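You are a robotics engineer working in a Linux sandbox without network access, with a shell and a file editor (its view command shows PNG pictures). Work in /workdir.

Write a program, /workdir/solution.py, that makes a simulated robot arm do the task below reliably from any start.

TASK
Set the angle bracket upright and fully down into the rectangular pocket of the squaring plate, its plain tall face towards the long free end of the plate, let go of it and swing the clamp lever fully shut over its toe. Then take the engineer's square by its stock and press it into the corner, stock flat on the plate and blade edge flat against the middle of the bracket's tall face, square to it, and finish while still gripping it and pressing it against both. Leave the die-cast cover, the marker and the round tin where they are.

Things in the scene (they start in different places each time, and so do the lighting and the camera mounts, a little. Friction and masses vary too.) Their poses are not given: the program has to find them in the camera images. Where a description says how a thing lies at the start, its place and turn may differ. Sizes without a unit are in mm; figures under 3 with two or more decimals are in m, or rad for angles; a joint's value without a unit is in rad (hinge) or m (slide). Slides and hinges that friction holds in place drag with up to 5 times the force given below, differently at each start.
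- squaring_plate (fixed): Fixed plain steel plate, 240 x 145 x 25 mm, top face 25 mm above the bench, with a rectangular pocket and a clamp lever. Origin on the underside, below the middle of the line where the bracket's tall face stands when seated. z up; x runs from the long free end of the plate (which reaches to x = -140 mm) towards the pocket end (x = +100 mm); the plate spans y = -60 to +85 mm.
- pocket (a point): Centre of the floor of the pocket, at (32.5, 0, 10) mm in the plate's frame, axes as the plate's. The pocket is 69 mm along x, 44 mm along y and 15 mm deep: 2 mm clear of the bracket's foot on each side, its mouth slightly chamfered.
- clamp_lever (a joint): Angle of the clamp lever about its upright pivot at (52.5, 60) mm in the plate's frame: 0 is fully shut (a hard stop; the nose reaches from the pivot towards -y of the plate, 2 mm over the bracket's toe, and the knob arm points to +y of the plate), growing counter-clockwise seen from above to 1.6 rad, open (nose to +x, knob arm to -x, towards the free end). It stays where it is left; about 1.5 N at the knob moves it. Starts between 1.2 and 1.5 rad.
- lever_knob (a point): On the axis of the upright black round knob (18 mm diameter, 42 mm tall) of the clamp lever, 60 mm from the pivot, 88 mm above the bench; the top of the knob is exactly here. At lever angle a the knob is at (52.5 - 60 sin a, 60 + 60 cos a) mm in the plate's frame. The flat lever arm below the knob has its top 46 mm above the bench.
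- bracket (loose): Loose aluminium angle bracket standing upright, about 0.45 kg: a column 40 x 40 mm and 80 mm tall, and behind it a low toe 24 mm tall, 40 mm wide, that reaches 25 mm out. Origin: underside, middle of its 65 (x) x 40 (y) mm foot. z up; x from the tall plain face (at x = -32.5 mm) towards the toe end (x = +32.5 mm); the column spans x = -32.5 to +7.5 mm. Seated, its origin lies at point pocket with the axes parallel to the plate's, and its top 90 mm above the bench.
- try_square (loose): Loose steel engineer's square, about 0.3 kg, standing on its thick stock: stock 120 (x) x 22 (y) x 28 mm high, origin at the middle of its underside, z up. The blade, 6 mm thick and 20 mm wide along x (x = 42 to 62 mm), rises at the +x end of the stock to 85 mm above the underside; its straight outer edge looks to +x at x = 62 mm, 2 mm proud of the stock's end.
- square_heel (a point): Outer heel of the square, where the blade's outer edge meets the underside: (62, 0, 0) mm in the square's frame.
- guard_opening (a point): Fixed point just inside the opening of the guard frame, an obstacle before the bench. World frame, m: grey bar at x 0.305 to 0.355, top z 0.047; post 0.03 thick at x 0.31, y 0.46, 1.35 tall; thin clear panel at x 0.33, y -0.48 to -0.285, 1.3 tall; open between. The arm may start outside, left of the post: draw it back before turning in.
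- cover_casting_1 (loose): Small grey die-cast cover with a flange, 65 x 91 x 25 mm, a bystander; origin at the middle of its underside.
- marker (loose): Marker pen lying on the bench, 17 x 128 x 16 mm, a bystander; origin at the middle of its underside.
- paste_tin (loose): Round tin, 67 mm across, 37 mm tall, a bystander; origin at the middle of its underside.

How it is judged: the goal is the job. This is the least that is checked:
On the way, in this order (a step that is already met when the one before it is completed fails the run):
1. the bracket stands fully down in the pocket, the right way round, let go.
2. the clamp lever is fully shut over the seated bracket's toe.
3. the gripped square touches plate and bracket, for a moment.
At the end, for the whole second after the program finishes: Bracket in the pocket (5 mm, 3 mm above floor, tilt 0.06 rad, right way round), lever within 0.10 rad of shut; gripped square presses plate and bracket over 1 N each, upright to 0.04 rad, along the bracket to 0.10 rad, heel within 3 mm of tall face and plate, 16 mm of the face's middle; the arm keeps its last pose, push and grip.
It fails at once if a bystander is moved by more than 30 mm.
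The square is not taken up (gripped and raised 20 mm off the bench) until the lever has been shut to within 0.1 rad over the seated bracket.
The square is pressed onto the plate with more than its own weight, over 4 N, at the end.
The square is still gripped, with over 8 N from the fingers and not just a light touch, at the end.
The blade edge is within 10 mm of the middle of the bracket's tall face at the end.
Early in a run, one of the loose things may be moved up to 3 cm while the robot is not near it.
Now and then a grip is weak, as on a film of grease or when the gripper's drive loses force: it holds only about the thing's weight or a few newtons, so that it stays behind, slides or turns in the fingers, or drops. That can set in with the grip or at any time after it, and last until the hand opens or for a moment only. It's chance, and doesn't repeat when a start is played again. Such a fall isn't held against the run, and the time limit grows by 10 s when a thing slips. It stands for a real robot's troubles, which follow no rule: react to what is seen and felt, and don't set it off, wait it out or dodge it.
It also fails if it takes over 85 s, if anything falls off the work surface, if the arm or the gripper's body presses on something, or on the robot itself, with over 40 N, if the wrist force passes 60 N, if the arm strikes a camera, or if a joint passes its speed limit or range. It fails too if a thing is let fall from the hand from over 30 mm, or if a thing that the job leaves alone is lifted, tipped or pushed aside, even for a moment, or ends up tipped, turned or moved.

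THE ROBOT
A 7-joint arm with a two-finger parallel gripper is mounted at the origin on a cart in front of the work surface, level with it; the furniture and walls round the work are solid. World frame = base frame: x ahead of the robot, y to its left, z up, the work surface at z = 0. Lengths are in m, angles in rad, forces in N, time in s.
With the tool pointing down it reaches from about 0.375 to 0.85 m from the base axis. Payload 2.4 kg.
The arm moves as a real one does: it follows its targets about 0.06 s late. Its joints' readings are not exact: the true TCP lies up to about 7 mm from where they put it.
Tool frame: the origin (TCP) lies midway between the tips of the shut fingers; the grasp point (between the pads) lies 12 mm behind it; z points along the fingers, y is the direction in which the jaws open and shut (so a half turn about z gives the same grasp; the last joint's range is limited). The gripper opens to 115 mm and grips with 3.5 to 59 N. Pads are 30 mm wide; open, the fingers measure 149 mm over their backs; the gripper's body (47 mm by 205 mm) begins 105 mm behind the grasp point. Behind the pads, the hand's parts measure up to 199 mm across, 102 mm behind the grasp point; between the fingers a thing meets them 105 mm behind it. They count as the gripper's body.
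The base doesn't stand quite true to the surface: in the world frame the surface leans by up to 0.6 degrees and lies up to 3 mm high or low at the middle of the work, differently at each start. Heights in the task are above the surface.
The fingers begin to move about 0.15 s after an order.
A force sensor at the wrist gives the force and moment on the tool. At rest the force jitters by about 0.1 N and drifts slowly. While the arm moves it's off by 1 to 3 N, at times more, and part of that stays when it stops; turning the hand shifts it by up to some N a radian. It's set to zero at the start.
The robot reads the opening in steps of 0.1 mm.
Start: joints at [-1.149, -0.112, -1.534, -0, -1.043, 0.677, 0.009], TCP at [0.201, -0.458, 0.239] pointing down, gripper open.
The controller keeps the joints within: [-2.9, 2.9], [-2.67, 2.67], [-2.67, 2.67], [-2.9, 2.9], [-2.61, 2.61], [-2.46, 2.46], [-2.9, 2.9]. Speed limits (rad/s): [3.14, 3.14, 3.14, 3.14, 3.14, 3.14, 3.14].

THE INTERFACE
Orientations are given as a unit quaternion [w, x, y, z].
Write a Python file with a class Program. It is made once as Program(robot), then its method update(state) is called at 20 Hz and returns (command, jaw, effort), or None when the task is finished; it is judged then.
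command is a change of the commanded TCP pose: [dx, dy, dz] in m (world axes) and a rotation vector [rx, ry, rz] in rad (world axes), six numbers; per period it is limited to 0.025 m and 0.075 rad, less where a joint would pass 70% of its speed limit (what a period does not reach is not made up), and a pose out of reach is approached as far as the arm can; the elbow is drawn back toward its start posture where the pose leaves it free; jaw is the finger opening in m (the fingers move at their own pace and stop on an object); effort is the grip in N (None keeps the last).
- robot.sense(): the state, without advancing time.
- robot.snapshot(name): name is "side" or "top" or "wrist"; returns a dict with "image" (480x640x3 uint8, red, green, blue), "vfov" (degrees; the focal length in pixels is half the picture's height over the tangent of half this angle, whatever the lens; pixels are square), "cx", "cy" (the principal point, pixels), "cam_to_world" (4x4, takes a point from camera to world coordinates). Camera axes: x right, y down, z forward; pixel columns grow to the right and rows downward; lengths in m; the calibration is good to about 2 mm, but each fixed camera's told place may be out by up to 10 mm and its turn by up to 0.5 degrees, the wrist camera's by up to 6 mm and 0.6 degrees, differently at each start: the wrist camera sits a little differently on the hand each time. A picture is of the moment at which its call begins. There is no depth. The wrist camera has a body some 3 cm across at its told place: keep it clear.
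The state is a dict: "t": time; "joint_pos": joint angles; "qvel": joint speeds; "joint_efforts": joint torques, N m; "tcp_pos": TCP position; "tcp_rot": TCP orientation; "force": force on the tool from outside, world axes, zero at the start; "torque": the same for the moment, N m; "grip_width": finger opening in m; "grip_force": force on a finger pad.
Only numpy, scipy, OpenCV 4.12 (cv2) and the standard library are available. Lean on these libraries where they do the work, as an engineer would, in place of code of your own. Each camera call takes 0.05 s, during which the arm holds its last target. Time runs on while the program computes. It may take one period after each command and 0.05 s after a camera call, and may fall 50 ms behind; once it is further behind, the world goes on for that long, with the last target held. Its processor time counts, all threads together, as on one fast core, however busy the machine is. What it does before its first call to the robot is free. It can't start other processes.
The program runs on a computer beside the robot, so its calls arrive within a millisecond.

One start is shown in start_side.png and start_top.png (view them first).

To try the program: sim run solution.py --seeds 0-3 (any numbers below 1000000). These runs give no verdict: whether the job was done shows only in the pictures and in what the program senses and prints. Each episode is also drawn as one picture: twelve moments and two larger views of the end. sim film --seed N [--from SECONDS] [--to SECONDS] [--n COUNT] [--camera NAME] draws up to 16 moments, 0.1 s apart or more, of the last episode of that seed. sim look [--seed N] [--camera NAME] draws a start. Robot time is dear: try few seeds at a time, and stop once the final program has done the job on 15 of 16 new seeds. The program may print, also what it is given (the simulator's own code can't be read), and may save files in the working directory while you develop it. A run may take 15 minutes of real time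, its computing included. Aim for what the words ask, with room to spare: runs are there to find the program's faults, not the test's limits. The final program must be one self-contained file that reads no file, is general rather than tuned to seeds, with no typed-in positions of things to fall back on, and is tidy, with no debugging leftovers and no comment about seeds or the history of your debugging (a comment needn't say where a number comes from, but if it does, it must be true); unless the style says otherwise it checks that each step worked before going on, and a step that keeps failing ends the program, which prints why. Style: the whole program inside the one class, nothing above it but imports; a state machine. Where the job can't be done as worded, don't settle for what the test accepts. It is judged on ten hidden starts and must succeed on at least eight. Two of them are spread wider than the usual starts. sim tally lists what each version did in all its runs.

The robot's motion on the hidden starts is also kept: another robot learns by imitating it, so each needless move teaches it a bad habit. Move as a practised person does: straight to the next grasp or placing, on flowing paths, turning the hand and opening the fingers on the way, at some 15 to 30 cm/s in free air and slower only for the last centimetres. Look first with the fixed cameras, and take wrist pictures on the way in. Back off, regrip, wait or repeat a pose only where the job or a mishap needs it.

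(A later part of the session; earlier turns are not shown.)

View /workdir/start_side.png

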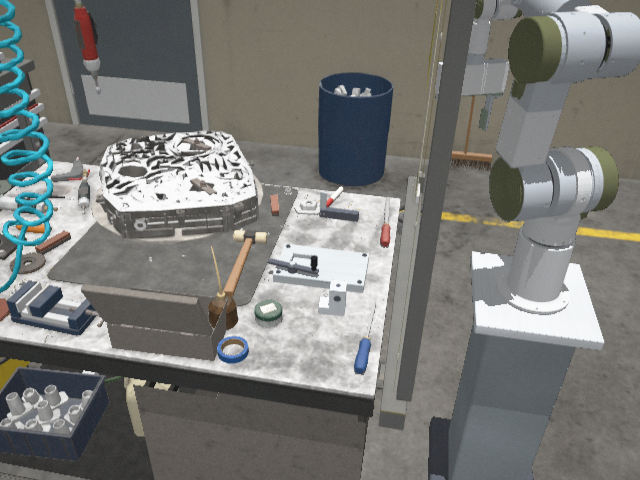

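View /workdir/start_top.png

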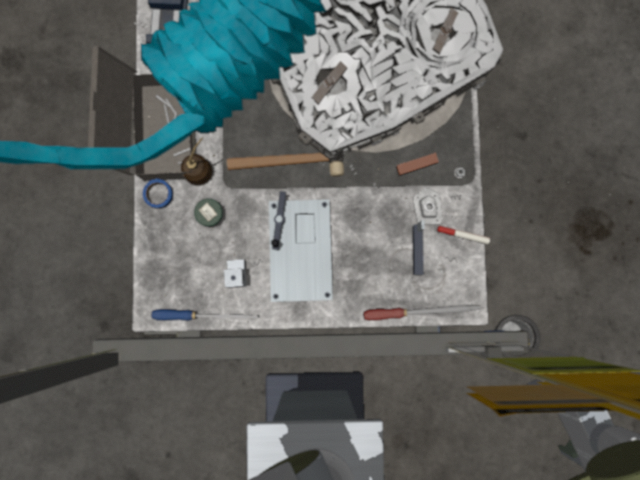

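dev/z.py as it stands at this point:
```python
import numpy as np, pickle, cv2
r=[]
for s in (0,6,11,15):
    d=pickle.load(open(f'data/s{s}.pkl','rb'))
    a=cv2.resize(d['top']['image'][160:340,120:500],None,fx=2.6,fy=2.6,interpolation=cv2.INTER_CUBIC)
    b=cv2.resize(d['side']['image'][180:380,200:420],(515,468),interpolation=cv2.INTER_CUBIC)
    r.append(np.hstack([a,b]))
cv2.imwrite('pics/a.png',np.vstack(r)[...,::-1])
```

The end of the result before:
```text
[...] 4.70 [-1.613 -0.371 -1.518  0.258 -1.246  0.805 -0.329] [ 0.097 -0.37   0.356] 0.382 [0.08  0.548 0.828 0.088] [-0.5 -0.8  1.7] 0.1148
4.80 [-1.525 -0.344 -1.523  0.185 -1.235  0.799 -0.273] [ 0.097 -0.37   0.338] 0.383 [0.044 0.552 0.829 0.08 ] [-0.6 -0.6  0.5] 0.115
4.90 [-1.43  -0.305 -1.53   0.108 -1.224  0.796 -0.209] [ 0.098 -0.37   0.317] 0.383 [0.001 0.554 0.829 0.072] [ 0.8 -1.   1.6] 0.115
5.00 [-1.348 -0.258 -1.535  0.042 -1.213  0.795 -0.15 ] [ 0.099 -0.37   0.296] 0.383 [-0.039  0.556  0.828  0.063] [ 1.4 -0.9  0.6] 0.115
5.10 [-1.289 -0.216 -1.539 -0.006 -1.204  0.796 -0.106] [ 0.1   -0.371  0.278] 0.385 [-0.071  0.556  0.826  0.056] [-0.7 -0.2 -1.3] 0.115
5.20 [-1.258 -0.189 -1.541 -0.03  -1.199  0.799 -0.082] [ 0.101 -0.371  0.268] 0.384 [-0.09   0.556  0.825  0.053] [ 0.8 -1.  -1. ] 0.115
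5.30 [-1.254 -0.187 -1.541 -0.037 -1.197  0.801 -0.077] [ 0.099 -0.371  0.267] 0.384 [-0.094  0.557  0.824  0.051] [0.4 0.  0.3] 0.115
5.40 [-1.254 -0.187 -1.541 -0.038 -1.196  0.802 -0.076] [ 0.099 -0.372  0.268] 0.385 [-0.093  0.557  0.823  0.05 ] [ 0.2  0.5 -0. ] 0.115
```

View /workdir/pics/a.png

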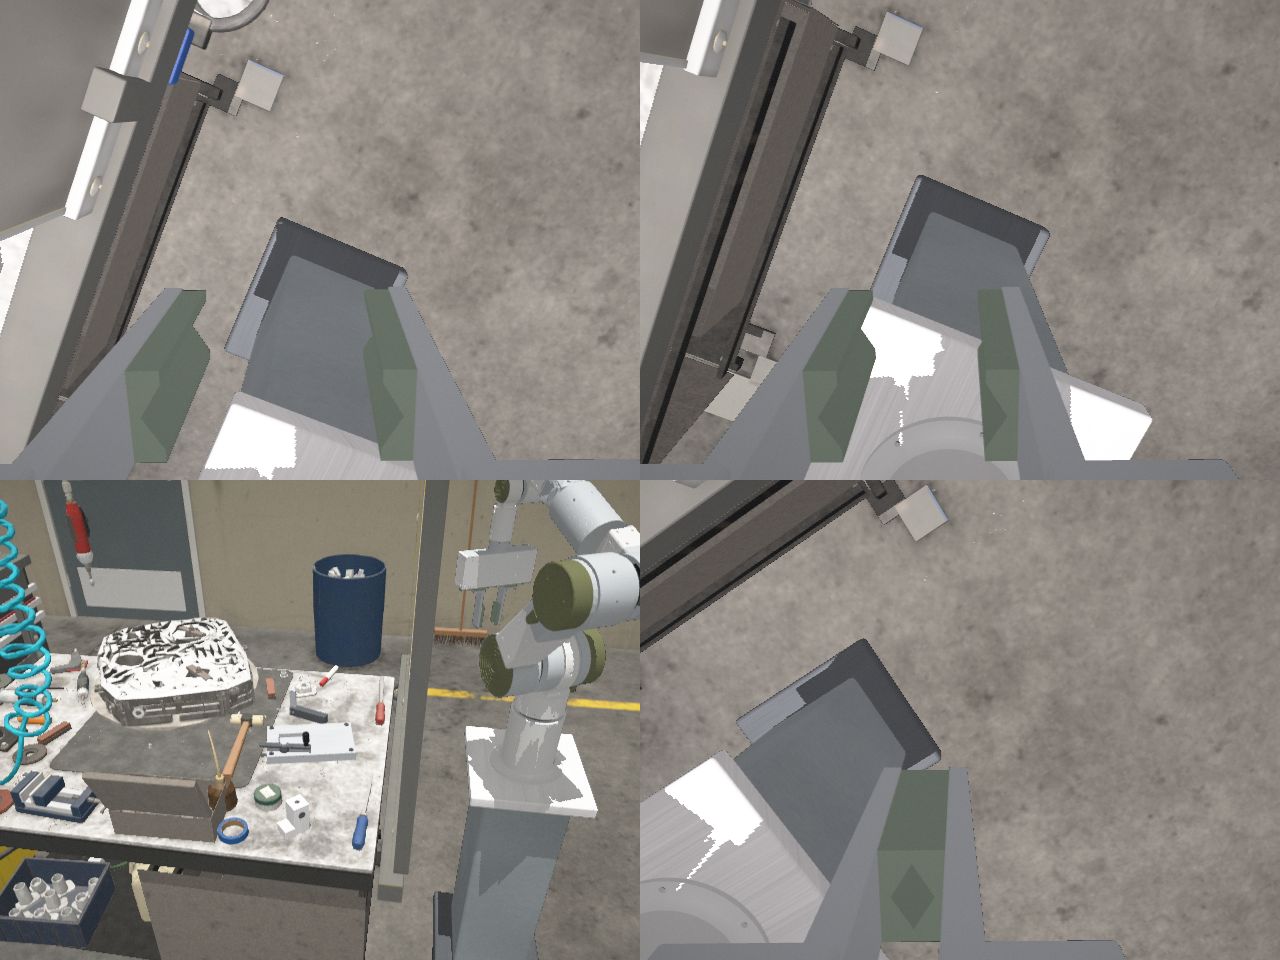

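```bash
cd /workdir; cat > dev/z.py <<'E'
import numpy as np, pickle, cv2
from scipy.spatial.transform import Rotation as Ro
np.set_printoptions(precision=4,suppress=True,linewidth=200)
def rel(c,s):
    T=np.eye(4); T[:3,:3]=Ro.from_quat(s['tcp_rot'],scalar_first=True).as_matrix(); T[:3,3]=s['tcp_pos']
    return np.linalg.inv(T)@c['cam_to_world']
r=[]
for s in range(16):
    d=pickle.load(open(f'data/s{s}.pkl','rb'))
    M=rel(d['wrist'],d['state']); print(M[:3,3],M[:3,2],M[:3,0],d['state']['tcp_pos'],d['state']['grip_width'],d['wrist']['vfov'],d['wrist']['cx'])
    if s<8: r.append(d['wrist']['image'][260:])
L,P=pickle.load(open('data/kin.pkl','rb'))
for c,s in P: print(rel(c,s)[:3,3])
cv2.imwrite('pics/a.png',cv2.resize(np.vstack([np.hstack(r[i:i+2]) for i in range(0,8,2)]),None,fx=1.4,fy=1.4)[...,::-1])
E
python3 dev/z.py
```

View /workdir/pics/a.png

```text
[-0.0808 -0.0156 -0.1931] [0.2602 0.0013 0.9656] [ 0.002  -1.      0.0009] [ 0.1999 -0.4563  0.2355] 0.11529199999999999 48.17439742221967 323.6802845197398
[-0.0806 -0.0155 -0.1923] [0.2616 0.0015 0.9652] [ 0.0019 -1.      0.001 ] [ 0.1987 -0.4523  0.2301] 0.11529199999999999 48.17439742221967 323.6802845197398
[-0.0808 -0.0156 -0.1931] [0.2601 0.0013 0.9656] [ 0.002  -1.      0.0009] [ 0.1999 -0.4563  0.2355] 0.11529199999999999 48.17439742221967 323.6802845197398
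[-0.0806 -0.0155 -0.1924] [0.2616 0.0014 0.9652] [ 0.002 -1.     0.001] [ 0.1982 -0.4526  0.2301] 0.11529199999999999 48.17439742221967 323.6802845197398
[-0.0808 -0.0155 -0.1931] [0.2602 0.0014 0.9656] [ 0.0019 -1.      0.0009] [ 0.1998 -0.4564  0.2354] 0.11529199999999999 48.17439742221967 323.6802845197398
[-0.0808 -0.0155 -0.1931] [0.2602 0.0014 0.9656] [ 0.0019 -1.      0.001 ] [ 0.2005 -0.456   0.2355] 0.11529199999999999 48.17439742221967 323.6802845197398
[-0.0806 -0.0155 -0.1923] [0.2616 0.0014 0.9652] [ 0.002  -1.      0.0009] [ 0.1982 -0.4525  0.2301] 0.11529199999999999 48.17439742221967 323.6802845197398
[-0.0808 -0.0156 -0.1931] [0.2602 0.0014 0.9656] [ 0.002  -1.      0.0009] [ 0.1999 -0.4563  0.2355] 0.11529199999999999 48.17439742221967 323.6802845197398
[-0.0808 -0.0155 -0.1931] [0.2601 0.0013 0.9656] [ 0.0019 -1.      0.0009] [ 0.1998 -0.4564  0.2354] 0.11529199999999999 48.17439742221967 323.6802845197398
[-0.0806 -0.0156 -0.1923] [0.2616 0.0014 0.9652] [ 0.002  -1.      0.0009] [ 0.1983 -0.4525  0.2301] 0.11529199999999999 48.17439742221967 323.6802845197398
[-0.0808 -0.0155 -0.1931] [0.2602 0.0014 0.9656] [ 0.0019 -1.      0.0009] [ 0.1998 -0.4563  0.2354] 0.11529199999999999 48.17439742221967 323.6802845197398
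[-0.0806 -0.0155 -0.1924] [0.2616 0.0015 0.9652] [ 0.002 -1.     0.001] [ 0.1982 -0.4526  0.23  ] 0.11529199999999999 48.17439742221967 323.6802845197398
[-0.0808 -0.0156 -0.1931] [0.2602 0.0013 0.9656] [ 0.002  -1.      0.0009] [ 0.1999 -0.4563  0.2354] 0.11529199999999999 48.17439742221967 323.6802845197398
[-0.0808 -0.0155 -0.1931] [0.2602 0.0013 0.9656] [ 0.0019 -1.      0.0009] [ 0.1998 -0.4563  0.2355] 0.11529199999999999 48.17439742221967 323.6802845197398
[-0.0808 -0.0156 -0.1931] [0.2602 0.0013 0.9656] [ 0.002  -1.      0.0009] [ 0.1999 -0.4564  0.2354] 0.11529199999999999 48.17439742221967 323.6802845197398
[-0.0808 -0.0155 -0.1931] [0.2601 0.0014 0.9656] [ 0.0018 -1.      0.0009] [ 0.2004 -0.456   0.2354] 0.11529199999999999 48.17439742221967 323.6802845197398
[-0.0808 -0.0155 -0.1931]
[-0.0808 -0.0155 -0.1931]
[ 1.3443  0.8227 -0.7051]
[-0.0808 -0.0155 -0.1931]
```

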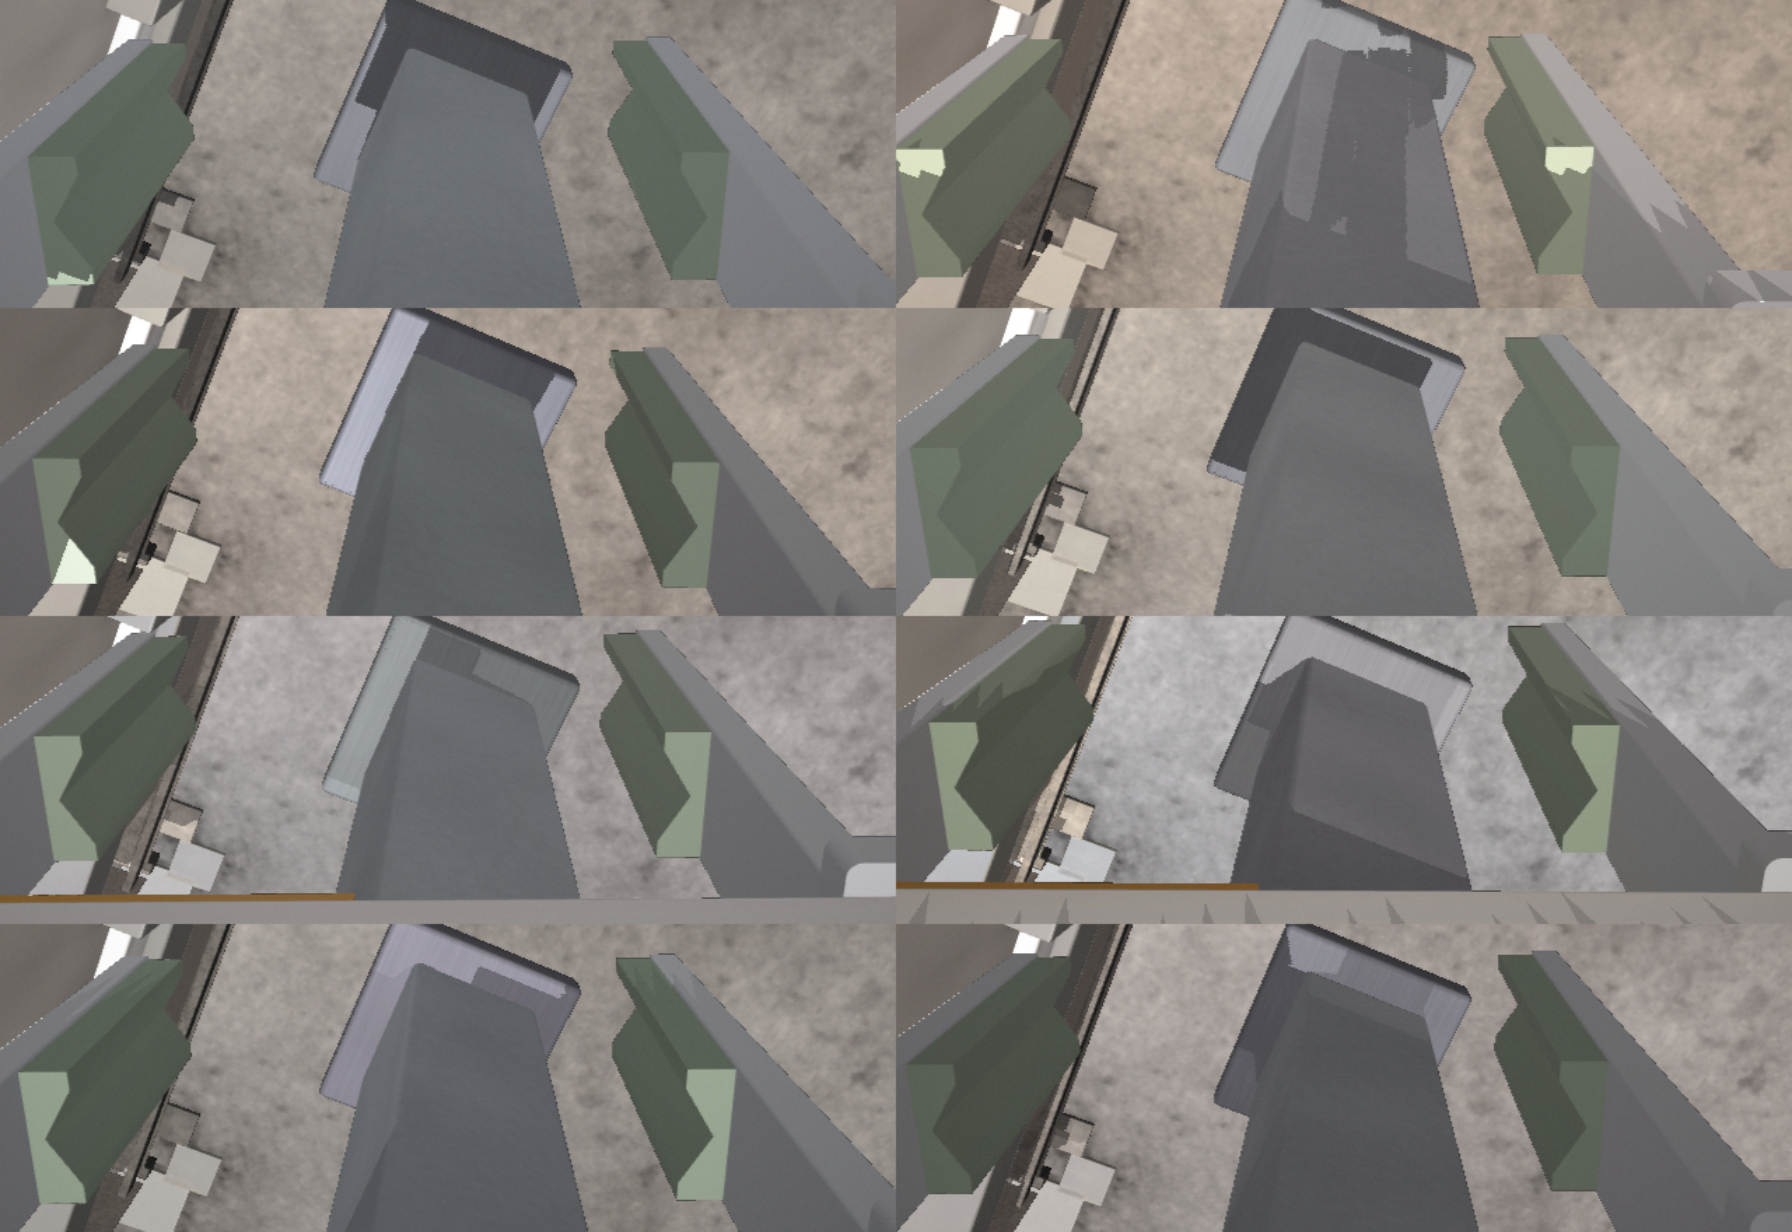

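```bash
cd /workdir; cat > dev/survey.py <<'E'
import numpy as np, pickle
class Program:
    def __init__(s, robot):
        s.r=robot; s.g=s.run(); s.log=[]; s.pics=[]
        s.c=np.array([0.201,-0.458,0.239,-1.158]); s.h=[s.c.copy()]*7; s.cmd=s.c.copy(); s.j=0.07
        s.w=np.hanning(9)[1:-1]; s.w/=s.w.sum()
    def step(s):
        s.h=s.h[1:]+[s.c.copy()]; n=s.w@np.array(s.h); d=n-s.cmd; s.cmd=n
        return np.r_[d[:3],0,0,d[3]],s.j,20
    def go(s,p,v=0.28,hold=0):
        p=np.array(p,float); d=p-s.c; n=int(max(np.linalg.norm(d[:3])/v,abs(d[3])/1.1)/0.05)+1
        for i in range(n):
            s.c=s.c+d/n; yield s.step()
        for i in range(hold): yield s.step()
    def snap(s): s.pics.append((s.r.snapshot('wrist'),s.st))
    def run(s):
        yield from s.go([0.175,-0.27,0.239,-1.0])
        yield from s.go([0.24,-0.17,0.239,-0.62])
        yield from s.go([0.5,0.04,0.2,0.1]); s.snap()
        yield from s.go([0.49,0.29,0.17,0.]); s.snap()
        yield from s.go([0.49,0.29,0.11,0.],0.15,25); s.snap()
        yield from s.go([0.59,0.05,0.11,0.25],hold=25); s.snap()
        yield from s.go([0.59,0.05,0.07,0.25],0.05,hold=20); s.snap()
        yield from s.go([0.59,0.05,0.13,0.25])
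        yield from s.go([0.61,-0.134,0.13,-0.25],hold=20); s.snap()
    def update(s, st):
        s.st=st; s.log.append((st,s.cmd.copy()))
        c=next(s.g,None)
        if c is None: pickle.dump((s.log,s.pics),open('/workdir/data/survey.pkl','wb'))
        return c
E
sim run dev/survey.py --seeds 2; python3 - <<'E'
import pickle,numpy as np,cv2
from scipy.spatial.transform import Rotation as Ro
np.set_printoptions(precision=3,suppress=True,linewidth=200)
L,P=pickle.load(open('data/survey.pkl','rb'))
for s,c in L[::3]:
    R=Ro.from_quat(s['tcp_rot'],scalar_first=True).as_matrix()
    print('%.2f'%s['t'],c,((s['tcp_pos']-c[:3])*1e3).round(1),R[:2,2],'%.3f'%(np.arctan2(-R[1,0],-R[0,0])-c[3]),s['force'].round(1),s['joint_pos'].round(2))
cv2.imwrite('pics/a.png',np.vstack([np.hstack([p[0]['image'] for p in P[:3]]),np.hstack([p[0]['image'] for p in P[3:]])])[...,::-1])
E
```

View /workdir/pics/a.png

```text
seed 2: ran (12.6 s)
  peaks (forces smoothed over 0.04 s; joint_speed as a share of its limit): {'wrist_N': 8.26, 'joint_speed': 0.28}
seed 2 drawn, picture: /workdir/pics/film_20_2.png
1 run
0.00 [ 0.201 -0.458  0.239 -1.158] [-1.1  1.7 -3.5] [-0.003  0.008] 0.000 [0. 0. 0.] [-1.15 -0.11 -1.53  0.   -1.05  0.68  0.01]
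0.15 [ 0.2   -0.45   0.239 -1.152] [-0.2 -5.8 -2.9] [-0.002  0.005] -0.007 [ 0.2 -1.1 -0.3] [-1.15 -0.11 -1.54  0.   -1.05  0.68  0.01]
0.30 [ 0.195 -0.418  0.239 -1.124] [  0.7 -16.1  -1. ] [-0.001  0.001] -0.015 [-0.5 -1.2 -0.7] [-1.14 -0.18 -1.59 -0.   -1.07  0.66  0.  ]
0.45 [ 0.19  -0.377  0.239 -1.09 ] [  0.8 -15.9   1.2] [-0. -0.] -0.015 [ 0.6 -0.9 -1.1] [-1.11 -0.29 -1.67 -0.   -1.12  0.63 -0.  ]
0.60 [ 0.184 -0.337  0.239 -1.056] [  1.  -15.8   2. ] [ 0.001 -0.002] -0.015 [-1.   0.5  0.1] [-1.08 -0.4  -1.75 -0.   -1.18  0.61 -0.  ]
0.75 [ 0.179 -0.297  0.239 -1.021] [  0.9 -15.7   2.4] [ 0.001 -0.003] -0.015 [ 0.3 -0.5 -0.4] [-1.04 -0.51 -1.82 -0.   -1.23  0.59  0.  ]
0.90 [ 0.184 -0.259  0.239 -0.952] [ -5.  -14.1   3.2] [ 0.002 -0.004] -0.034 [ 0.1 -0.8  0.6] [-0.98 -0.61 -1.88 -0.   -1.28  0.58  0.01]
1.05 [ 0.204 -0.226  0.239 -0.831] [ -8.4 -13.6   3.6] [ 0.004 -0.006] -0.049 [-0.1 -0.4  0.4] [-0.87 -0.67 -1.91 -0.   -1.31  0.58  0.01]
1.20 [ 0.226 -0.192  0.239 -0.705] [ -7.9 -13.4   3.3] [ 0.005 -0.005] -0.046 [-1.1 -0.  -0.2] [-0.74 -0.7  -1.93 -0.   -1.33  0.57  0.01]
1.35 [ 0.251 -0.162  0.237 -0.594] [ -9.6 -11.5   4.7] [ 0.006 -0.005] -0.038 [-0.9 -0.  -1.6] [-0.61 -0.7  -1.93 -0.   -1.33  0.57  0.02]
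1.50 [ 0.282 -0.136  0.233 -0.505] [-13.9  -8.5   3.6] [ 0.002 -0.001] -0.031 [ 0.9  0.2 -1.7] [-0.48 -0.68 -1.93 -0.   -1.32  0.57  0.06]
1.65 [ 0.313 -0.111  0.228 -0.418] [-14.1  -8.7   2.8] [ 0.    -0.001] -0.031 [-0.2  1.1 -0.3] [-0.37 -0.62 -1.91 -0.   -1.29  0.57  0.08]
1.80 [ 0.344 -0.086  0.223 -0.332] [-14.1  -9.1   2.6] [-0. -0.] -0.031 [-0.3  1.3 -0.5] [-0.27 -0.56 -1.88 -0.   -1.25  0.57  0.1 ]
1.95 [ 0.375 -0.061  0.219 -0.246] [-13.   -9.6   2.5] [ 0.002 -0.001] -0.032 [-2.   1.2  0.1] [-0.18 -0.49 -1.85 -0.   -1.21  0.57  0.1 ]
2.10 [ 0.406 -0.036  0.214 -0.159] [-12.5  -9.8   2.3] [ 0.003 -0.001] -0.033 [ 0.6  1.5 -0.8] [-0.1  -0.41 -1.81 -0.   -1.17  0.57  0.09]
2.25 [ 0.438 -0.01   0.209 -0.073] [-12.6  -9.9   2. ] [ 0.002 -0.001] -0.033 [-1.2  0.5  0.3] [-0.04 -0.32 -1.75 -0.   -1.13  0.58  0.07]
2.40 [0.469 0.015 0.205 0.014] [-12.7 -10.1   1.7] [ 0.001 -0.   ] -0.033 [-2.   2.1  0.2] [ 0.02 -0.23 -1.69 -0.   -1.08  0.59  0.04]
2.60 [0.494 0.043 0.2   0.08 ] [ -8.2 -13.5   2.8] [ 0.003 -0.002] -0.023 [3.2 3.7 1.8] [ 0.07 -0.15 -1.63 -0.   -1.04  0.61  0.01]
2.75 [0.498 0.082 0.195 0.083] [ -1.4 -17.7  -0.1] [-0.002 -0.003] -0.001 [ 0.1  2.5 -2. ] [ 0.14 -0.1  -1.6  -0.   -1.02  0.62  0.06]
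2.90 [0.497 0.123 0.19  0.067] [ -1.3 -17.7   1.3] [-0.002 -0.003] 0.004 [-1.6  3.1 -0.3] [ 0.22 -0.08 -1.6  -0.   -1.01  0.62  0.15]
3.05 [0.495 0.165 0.185 0.05 ] [ -0.9 -17.6   1.5] [-0.    -0.003] 0.004 [-0.1  0.   0.3] [ 0.3  -0.06 -1.58 -0.   -1.    0.62  0.25]
3.20 [0.493 0.207 0.18  0.033] [ -0.7 -17.6   1.3] [-0.    -0.003] 0.004 [-0.9  0.8  0.5] [ 0.38 -0.02 -1.56 -0.   -0.98  0.62  0.34]
3.35 [0.492 0.248 0.175 0.017] [ -0.5 -17.8   1.1] [-0.001 -0.003] 0.004 [0.7 0.3 1. ] [ 0.45  0.02 -1.53 -0.   -0.96  0.63  0.43]
3.55 [0.49  0.282 0.167 0.003] [  0.9 -13.2   4.2] [ 0.002 -0.002] 0.001 [2.1 4.4 1.4] [ 0.51  0.07 -1.49 -0.   -0.94  0.64  0.51]
3.70 [ 0.49  0.29  0.15 -0.  ] [-0.9 -3.3  7.1] [-0.003 -0.005] 0.001 [-0.8  0.9 -0. ] [ 0.54  0.1  -1.49 -0.   -0.92  0.63  0.54]
3.85 [ 0.49  0.29  0.13 -0.  ] [ 1.6 -1.8  8.8] [ 0.003 -0.002] -0.001 [-0.5  1.1  1.7] [ 0.54  0.11 -1.52 -0.   -0.91  0.6   0.54]
4.00 [ 0.49   0.29   0.114 -0.   ] [-0.3 -1.8  3.7] [-0.001 -0.002] -0.001 [ 0.7  2.2 -0.7] [ 0.54  0.13 -1.54 -0.   -0.9   0.58  0.54]
4.15 [ 0.49  0.29  0.11 -0.  ] [-1.1 -1.7 -1.5] [-0.003 -0.002] -0.001 [-0.7  1.3 -0.6] [ 0.54  0.13 -1.55 -0.   -0.89  0.57  0.54]
4.30 [ 0.49  0.29  0.11 -0.  ] [-0.1 -0.4 -0.8] [ 0. -0.] -0.000 [0.3 1.8 0.1] [ 0.54  0.13 -1.55 -0.   -0.89  0.57  0.54]
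4.45 [ 0.49  0.29  0.11 -0.  ] [-0.1  0.1 -0.6] [0. 0.] 0.000 [0.1 1.9 0.5] [ 0.54  0.13 -1.55 -0.   -0.89  0.57  0.54]
4.60 [ 0.49  0.29  0.11 -0.  ] [-0.6 -0.1 -1. ] [-0.001 -0.   ] 0.000 [-0.2  1.5  0.2] [ 0.54  0.13 -1.55 -0.   -0.89  0.57  0.54]
4.75 [ 0.49  0.29  0.11 -0.  ] [-0.7 -0.1 -1.1] [-0.001 -0.   ] 0.000 [-0.2  1.4 -0.1] [ 0.54  0.13 -1.55  0.   -0.89  0.57  0.54]
4.90 [ 0.49  0.29  0.11 -0.  ] [-0.2  0.2 -0.8] [0. 0.] 0.000 [-0.1  1.5  0.1] [ 0.54  0.13 -1.55 -0.   -0.89  0.57  0.54]
5.05 [ 0.49  0.29  0.11 -0.  ] [-0.2  0.2 -0.8] [0.001 0.   ] 0.000 [-0.3  1.6  0.1] [ 0.54  0.13 -1.55 -0.   -0.89  0.57  0.54]
5.25 [0.491 0.287 0.11  0.003] [-1.3  2.7 -0.8] [0. 0.] -0.002 [-0.   1.6  0.2] [ 0.54  0.13 -1.55 -0.   -0.89  0.57  0.54]
5.40 [0.501 0.264 0.11  0.027] [-5.8 16.4 -0.9] [0.001 0.003] -0.002 [-1.3  4.8 -0.2] [ 0.52  0.13 -1.56  0.   -0.89  0.57  0.5 ]
5.55 [0.516 0.227 0.11  0.066] [-6.2 17.7 -0.8] [0.    0.002] -0.008 [-1.5  2.2  0.3] [ 0.45  0.12 -1.56  0.   -0.89  0.56  0.4 ]
5.70 [0.532 0.189 0.11  0.105] [-5.6 17.  -0.7] [0.001 0.002] -0.010 [ 0.8  2.  -0.2] [ 0.38  0.12 -1.56  0.   -0.89  0.56  0.28]
5.85 [0.548 0.151 0.11  0.145] [-7.6 16.2 -0.8] [0.    0.001] -0.010 [-1.5  0.5  0.4] [ 0.31  0.12 -1.56  0.   -0.89  0.56  0.17]
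6.00 [0.564 0.113 0.11  0.184] [-7.6 16.2 -1. ] [0.001 0.002] -0.010 [-0.7  1.  -0.3] [ 0.24  0.14 -1.55  0.   -0.89  0.57  0.06]
6.15 [0.579 0.076 0.11  0.223] [-7.3 15.9 -1.1] [0.001 0.001] -0.010 [-0.8  3.1 -0.2] [ 0.17  0.16 -1.52  0.   -0.88  0.57 -0.05]
6.30 [0.589 0.053 0.11  0.247] [-3.5  6.6 -1.6] [0.001 0.001] -0.006 [ 1.1 -0.  -0.1] [ 0.11  0.18 -1.5   0.   -0.87  0.58 -0.13]
6.45 [0.59 0.05 0.11 0.25] [-1.7  1.5 -1.7] [-0.001  0.001] 0.000 [-0.2  1.4  0.2] [ 0.09  0.19 -1.49  0.   -0.87  0.59 -0.16]
6.60 [0.59 0.05 0.11 0.25] [-1.   1.6 -0.8] [0.    0.001] 0.001 [-0.6  1.  -0.1] [ 0.09  0.19 -1.49  0.   -0.87  0.59 -0.16]
6.75 [0.59 0.05 0.11 0.25] [-0.7  1.7 -0.3] [0.001 0.001] 0.002 [-0.   1.7 -0. ] [ 0.09  0.19 -1.49  0.   -0.87  0.59 -0.16]
6.90 [0.59 0.05 0.11 0.25] [-0.5  1.3 -0.2] [0.001 0.001] 0.001 [-0.3  1.7  0.2] [ 0.09  0.19 -1.49  0.   -0.87  0.59 -0.16]
7.05 [0.59 0.05 0.11 0.25] [-0.6  0.8 -0.6] [-0.     0.001] 0.000 [-0.5  1.8  0. ] [ 0.09  0.19 -1.49  0.   -0.87  0.59 -0.16]
7.20 [0.59 0.05 0.11 0.25] [-0.4  0.5 -0.5] [0.    0.001] -0.000 [-0.4  1.6  0.1] [ 0.09  0.19 -1.49  0.   -0.87  0.59 -0.16]
7.35 [0.59 0.05 0.11 0.25] [-0.4  0.2 -0.5] [0. 0.] -0.000 [-0.7  1.8  0.1] [ 0.09  0.19 -1.49  0.   -0.87  0.59 -0.16]
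7.55 [0.59  0.05  0.109 0.25 ] [-0.4  0.1  0.8] [-0.  0.] -0.000 [-0.6  1.8  0.3] [ 0.09  0.19 -1.49  0.   -0.87  0.59 -0.16]
7.70 [0.59  0.05  0.103 0.25 ] [0.8 0.1 4.8] [0.001 0.   ] -0.000 [-0.8  1.9  0.3] [ 0.09  0.2  -1.49 -0.   -0.87  0.59 -0.16]
7.85 [0.59  0.05  0.096 0.25 ] [0.5 0.1 3.6] [0.001 0.   ] -0.000 [-1.4  0.8 -0.3] [ 0.09  0.2  -1.5  -0.   -0.86  0.58 -0.16]
8.00 [0.59  0.05  0.089 0.25 ] [-0.3 -0.   2.2] [-0. -0.] -0.000 [-0.5  1.8  0.7] [ 0.09  0.21 -1.51 -0.   -0.86  0.57 -0.16]
8.15 [0.59  0.05  0.082 0.25 ] [-0.3 -0.   2.1] [-0. -0.] -0.000 [-0.3  1.2  0.4] [ 0.09  0.21 -1.52 -0.   -0.85  0.56 -0.16]
8.30 [0.59  0.05  0.075 0.25 ] [-0.4 -0.   1.9] [-0. -0.] -0.000 [-0.6  2.   0.2] [ 0.09  0.22 -1.52 -0.   -0.85  0.55 -0.16]
8.45 [0.59 0.05 0.07 0.25] [-0.9 -0.  -0.1] [-0.001 -0.   ] -0.000 [ 0.2  1.2 -0.5] [ 0.09  0.23 -1.53  0.   -0.84  0.55 -0.16]
8.60 [0.59 0.05 0.07 0.25] [-0.6 -0.  -0.8] [-0.001 -0.   ] -0.000 [-0.2  1.6 -0.3] [ 0.09  0.23 -1.53 -0.   -0.84  0.54 -0.16]
8.75 [0.59 0.05 0.07 0.25] [-0.6 -0.  -0.9] [-0.001 -0.   ] -0.000 [-0.5  1.7 -0.3] [ 0.09  0.23 -1.53  0.   -0.84  0.54 -0.16]
8.90 [0.59 0.05 0.07 0.25] [-0.4 -0.  -0.7] [-0. -0.] -0.000 [-0.2  1.8  0.1] [ 0.09  0.23 -1.53 -0.   -0.84  0.54 -0.16]
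9.05 [0.59 0.05 0.07 0.25] [-0.3  0.  -0.6] [ 0. -0.] -0.000 [-0.3  1.6  0.2] [ 0.09  0.23 -1.53 -0.   -0.84  0.54 -0.16]
9.20 [0.59 0.05 0.07 0.25] [-0.5 -0.  -0.8] [-0. -0.] -0.000 [-0.3  1.8 -0.2] [ 0.09  0.23 -1.53 -0.   -0.84  0.54 -0.16]
9.40 [0.59  0.05  0.072 0.25 ] [-0.3 -0.  -3.1] [ 0. -0.] -0.000 [-0.5  1.8  0.1] [ 0.09  0.23 -1.53 -0.   -0.84  0.54 -0.16]
9.55 [0.59  0.05  0.094 0.25 ] [ -5.5  -0.4 -19.4] [-0.012 -0.001] -0.000 [-0.6  1.5 -4. ] [ 0.09  0.22 -1.52  0.   -0.85  0.56 -0.16]
9.70 [0.591 0.042 0.123 0.23 ] [ 0.8  6.3 -8.5] [0.004 0.001] 0.016 [1.6 1.5 2.2] [ 0.09  0.19 -1.48  0.   -0.87  0.59 -0.16]
9.85 [0.594 0.011 0.13  0.143] [ 2.  14.9  3.6] [0.011 0.001] 0.038 [0.1 3.2 1.1] [ 0.05  0.18 -1.46  0.   -0.88  0.62 -0.13]
10.00 [ 0.599 -0.029  0.13   0.036] [-1.  13.4  3.9] [ 0.006 -0.   ] 0.038 [-0.9  2.   2.2] [-0.02  0.19 -1.45 -0.   -0.88  0.62 -0.09]
10.15 [ 0.603 -0.068  0.13  -0.071] [-2.8 13.   3.2] [ 0.002 -0.   ] 0.037 [-0.5  1.7 -0.6] [-0.08  0.21 -1.43 -0.   -0.88  0.63 -0.05]
10.30 [ 0.607 -0.107  0.13  -0.177] [-2.7 12.5  3.2] [ 0.003 -0.   ] 0.035 [ 1.   0.4 -1.1] [-0.15  0.23 -1.4  -0.   -0.87  0.64 -0.01]
10.45 [ 0.61  -0.131  0.13  -0.243] [-2.1  2.2  2.7] [ 0.002 -0.002] 0.012 [-0.3 -0.6  0.2] [-0.2   0.26 -1.37 -0.   -0.86  0.65  0.03]
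10.60 [ 0.61  -0.134  0.13  -0.25 ] [-1.3 -1.7  0.9] [ 0.    -0.001] -0.001 [ 0.   1.1 -0.2] [-0.21  0.27 -1.37 -0.   -0.85  0.65  0.04]
10.75 [ 0.61  -0.134  0.13  -0.25 ] [-0.9 -2.2  0.9] [ 0.001 -0.001] -0.002 [0.2 0.7 0.1] [-0.21  0.27 -1.37 -0.   -0.85  0.66  0.04]
10.90 [ 0.61  -0.134  0.13  -0.25 ] [-1.  -1.9  0.1] [ 0.    -0.001] -0.002 [-0.1  0.7  0.3] [-0.21  0.27 -1.37 -0.   -0.85  0.66  0.04]
11.05 [ 0.61  -0.134  0.13  -0.25 ] [-0.8 -1.1 -0.2] [-0.    -0.001] -0.001 [0.  1.2 0.1] [-0.21  0.27 -1.37 -0.   -0.85  0.66  0.04]
11.20 [ 0.61  -0.134  0.13  -0.25 ] [-0.6 -0.7 -0.4] [-0.    -0.001] -0.000 [0.1 1.3 0.3] [-0.21  0.27 -1.37 -0.   -0.85  0.66  0.04]
```

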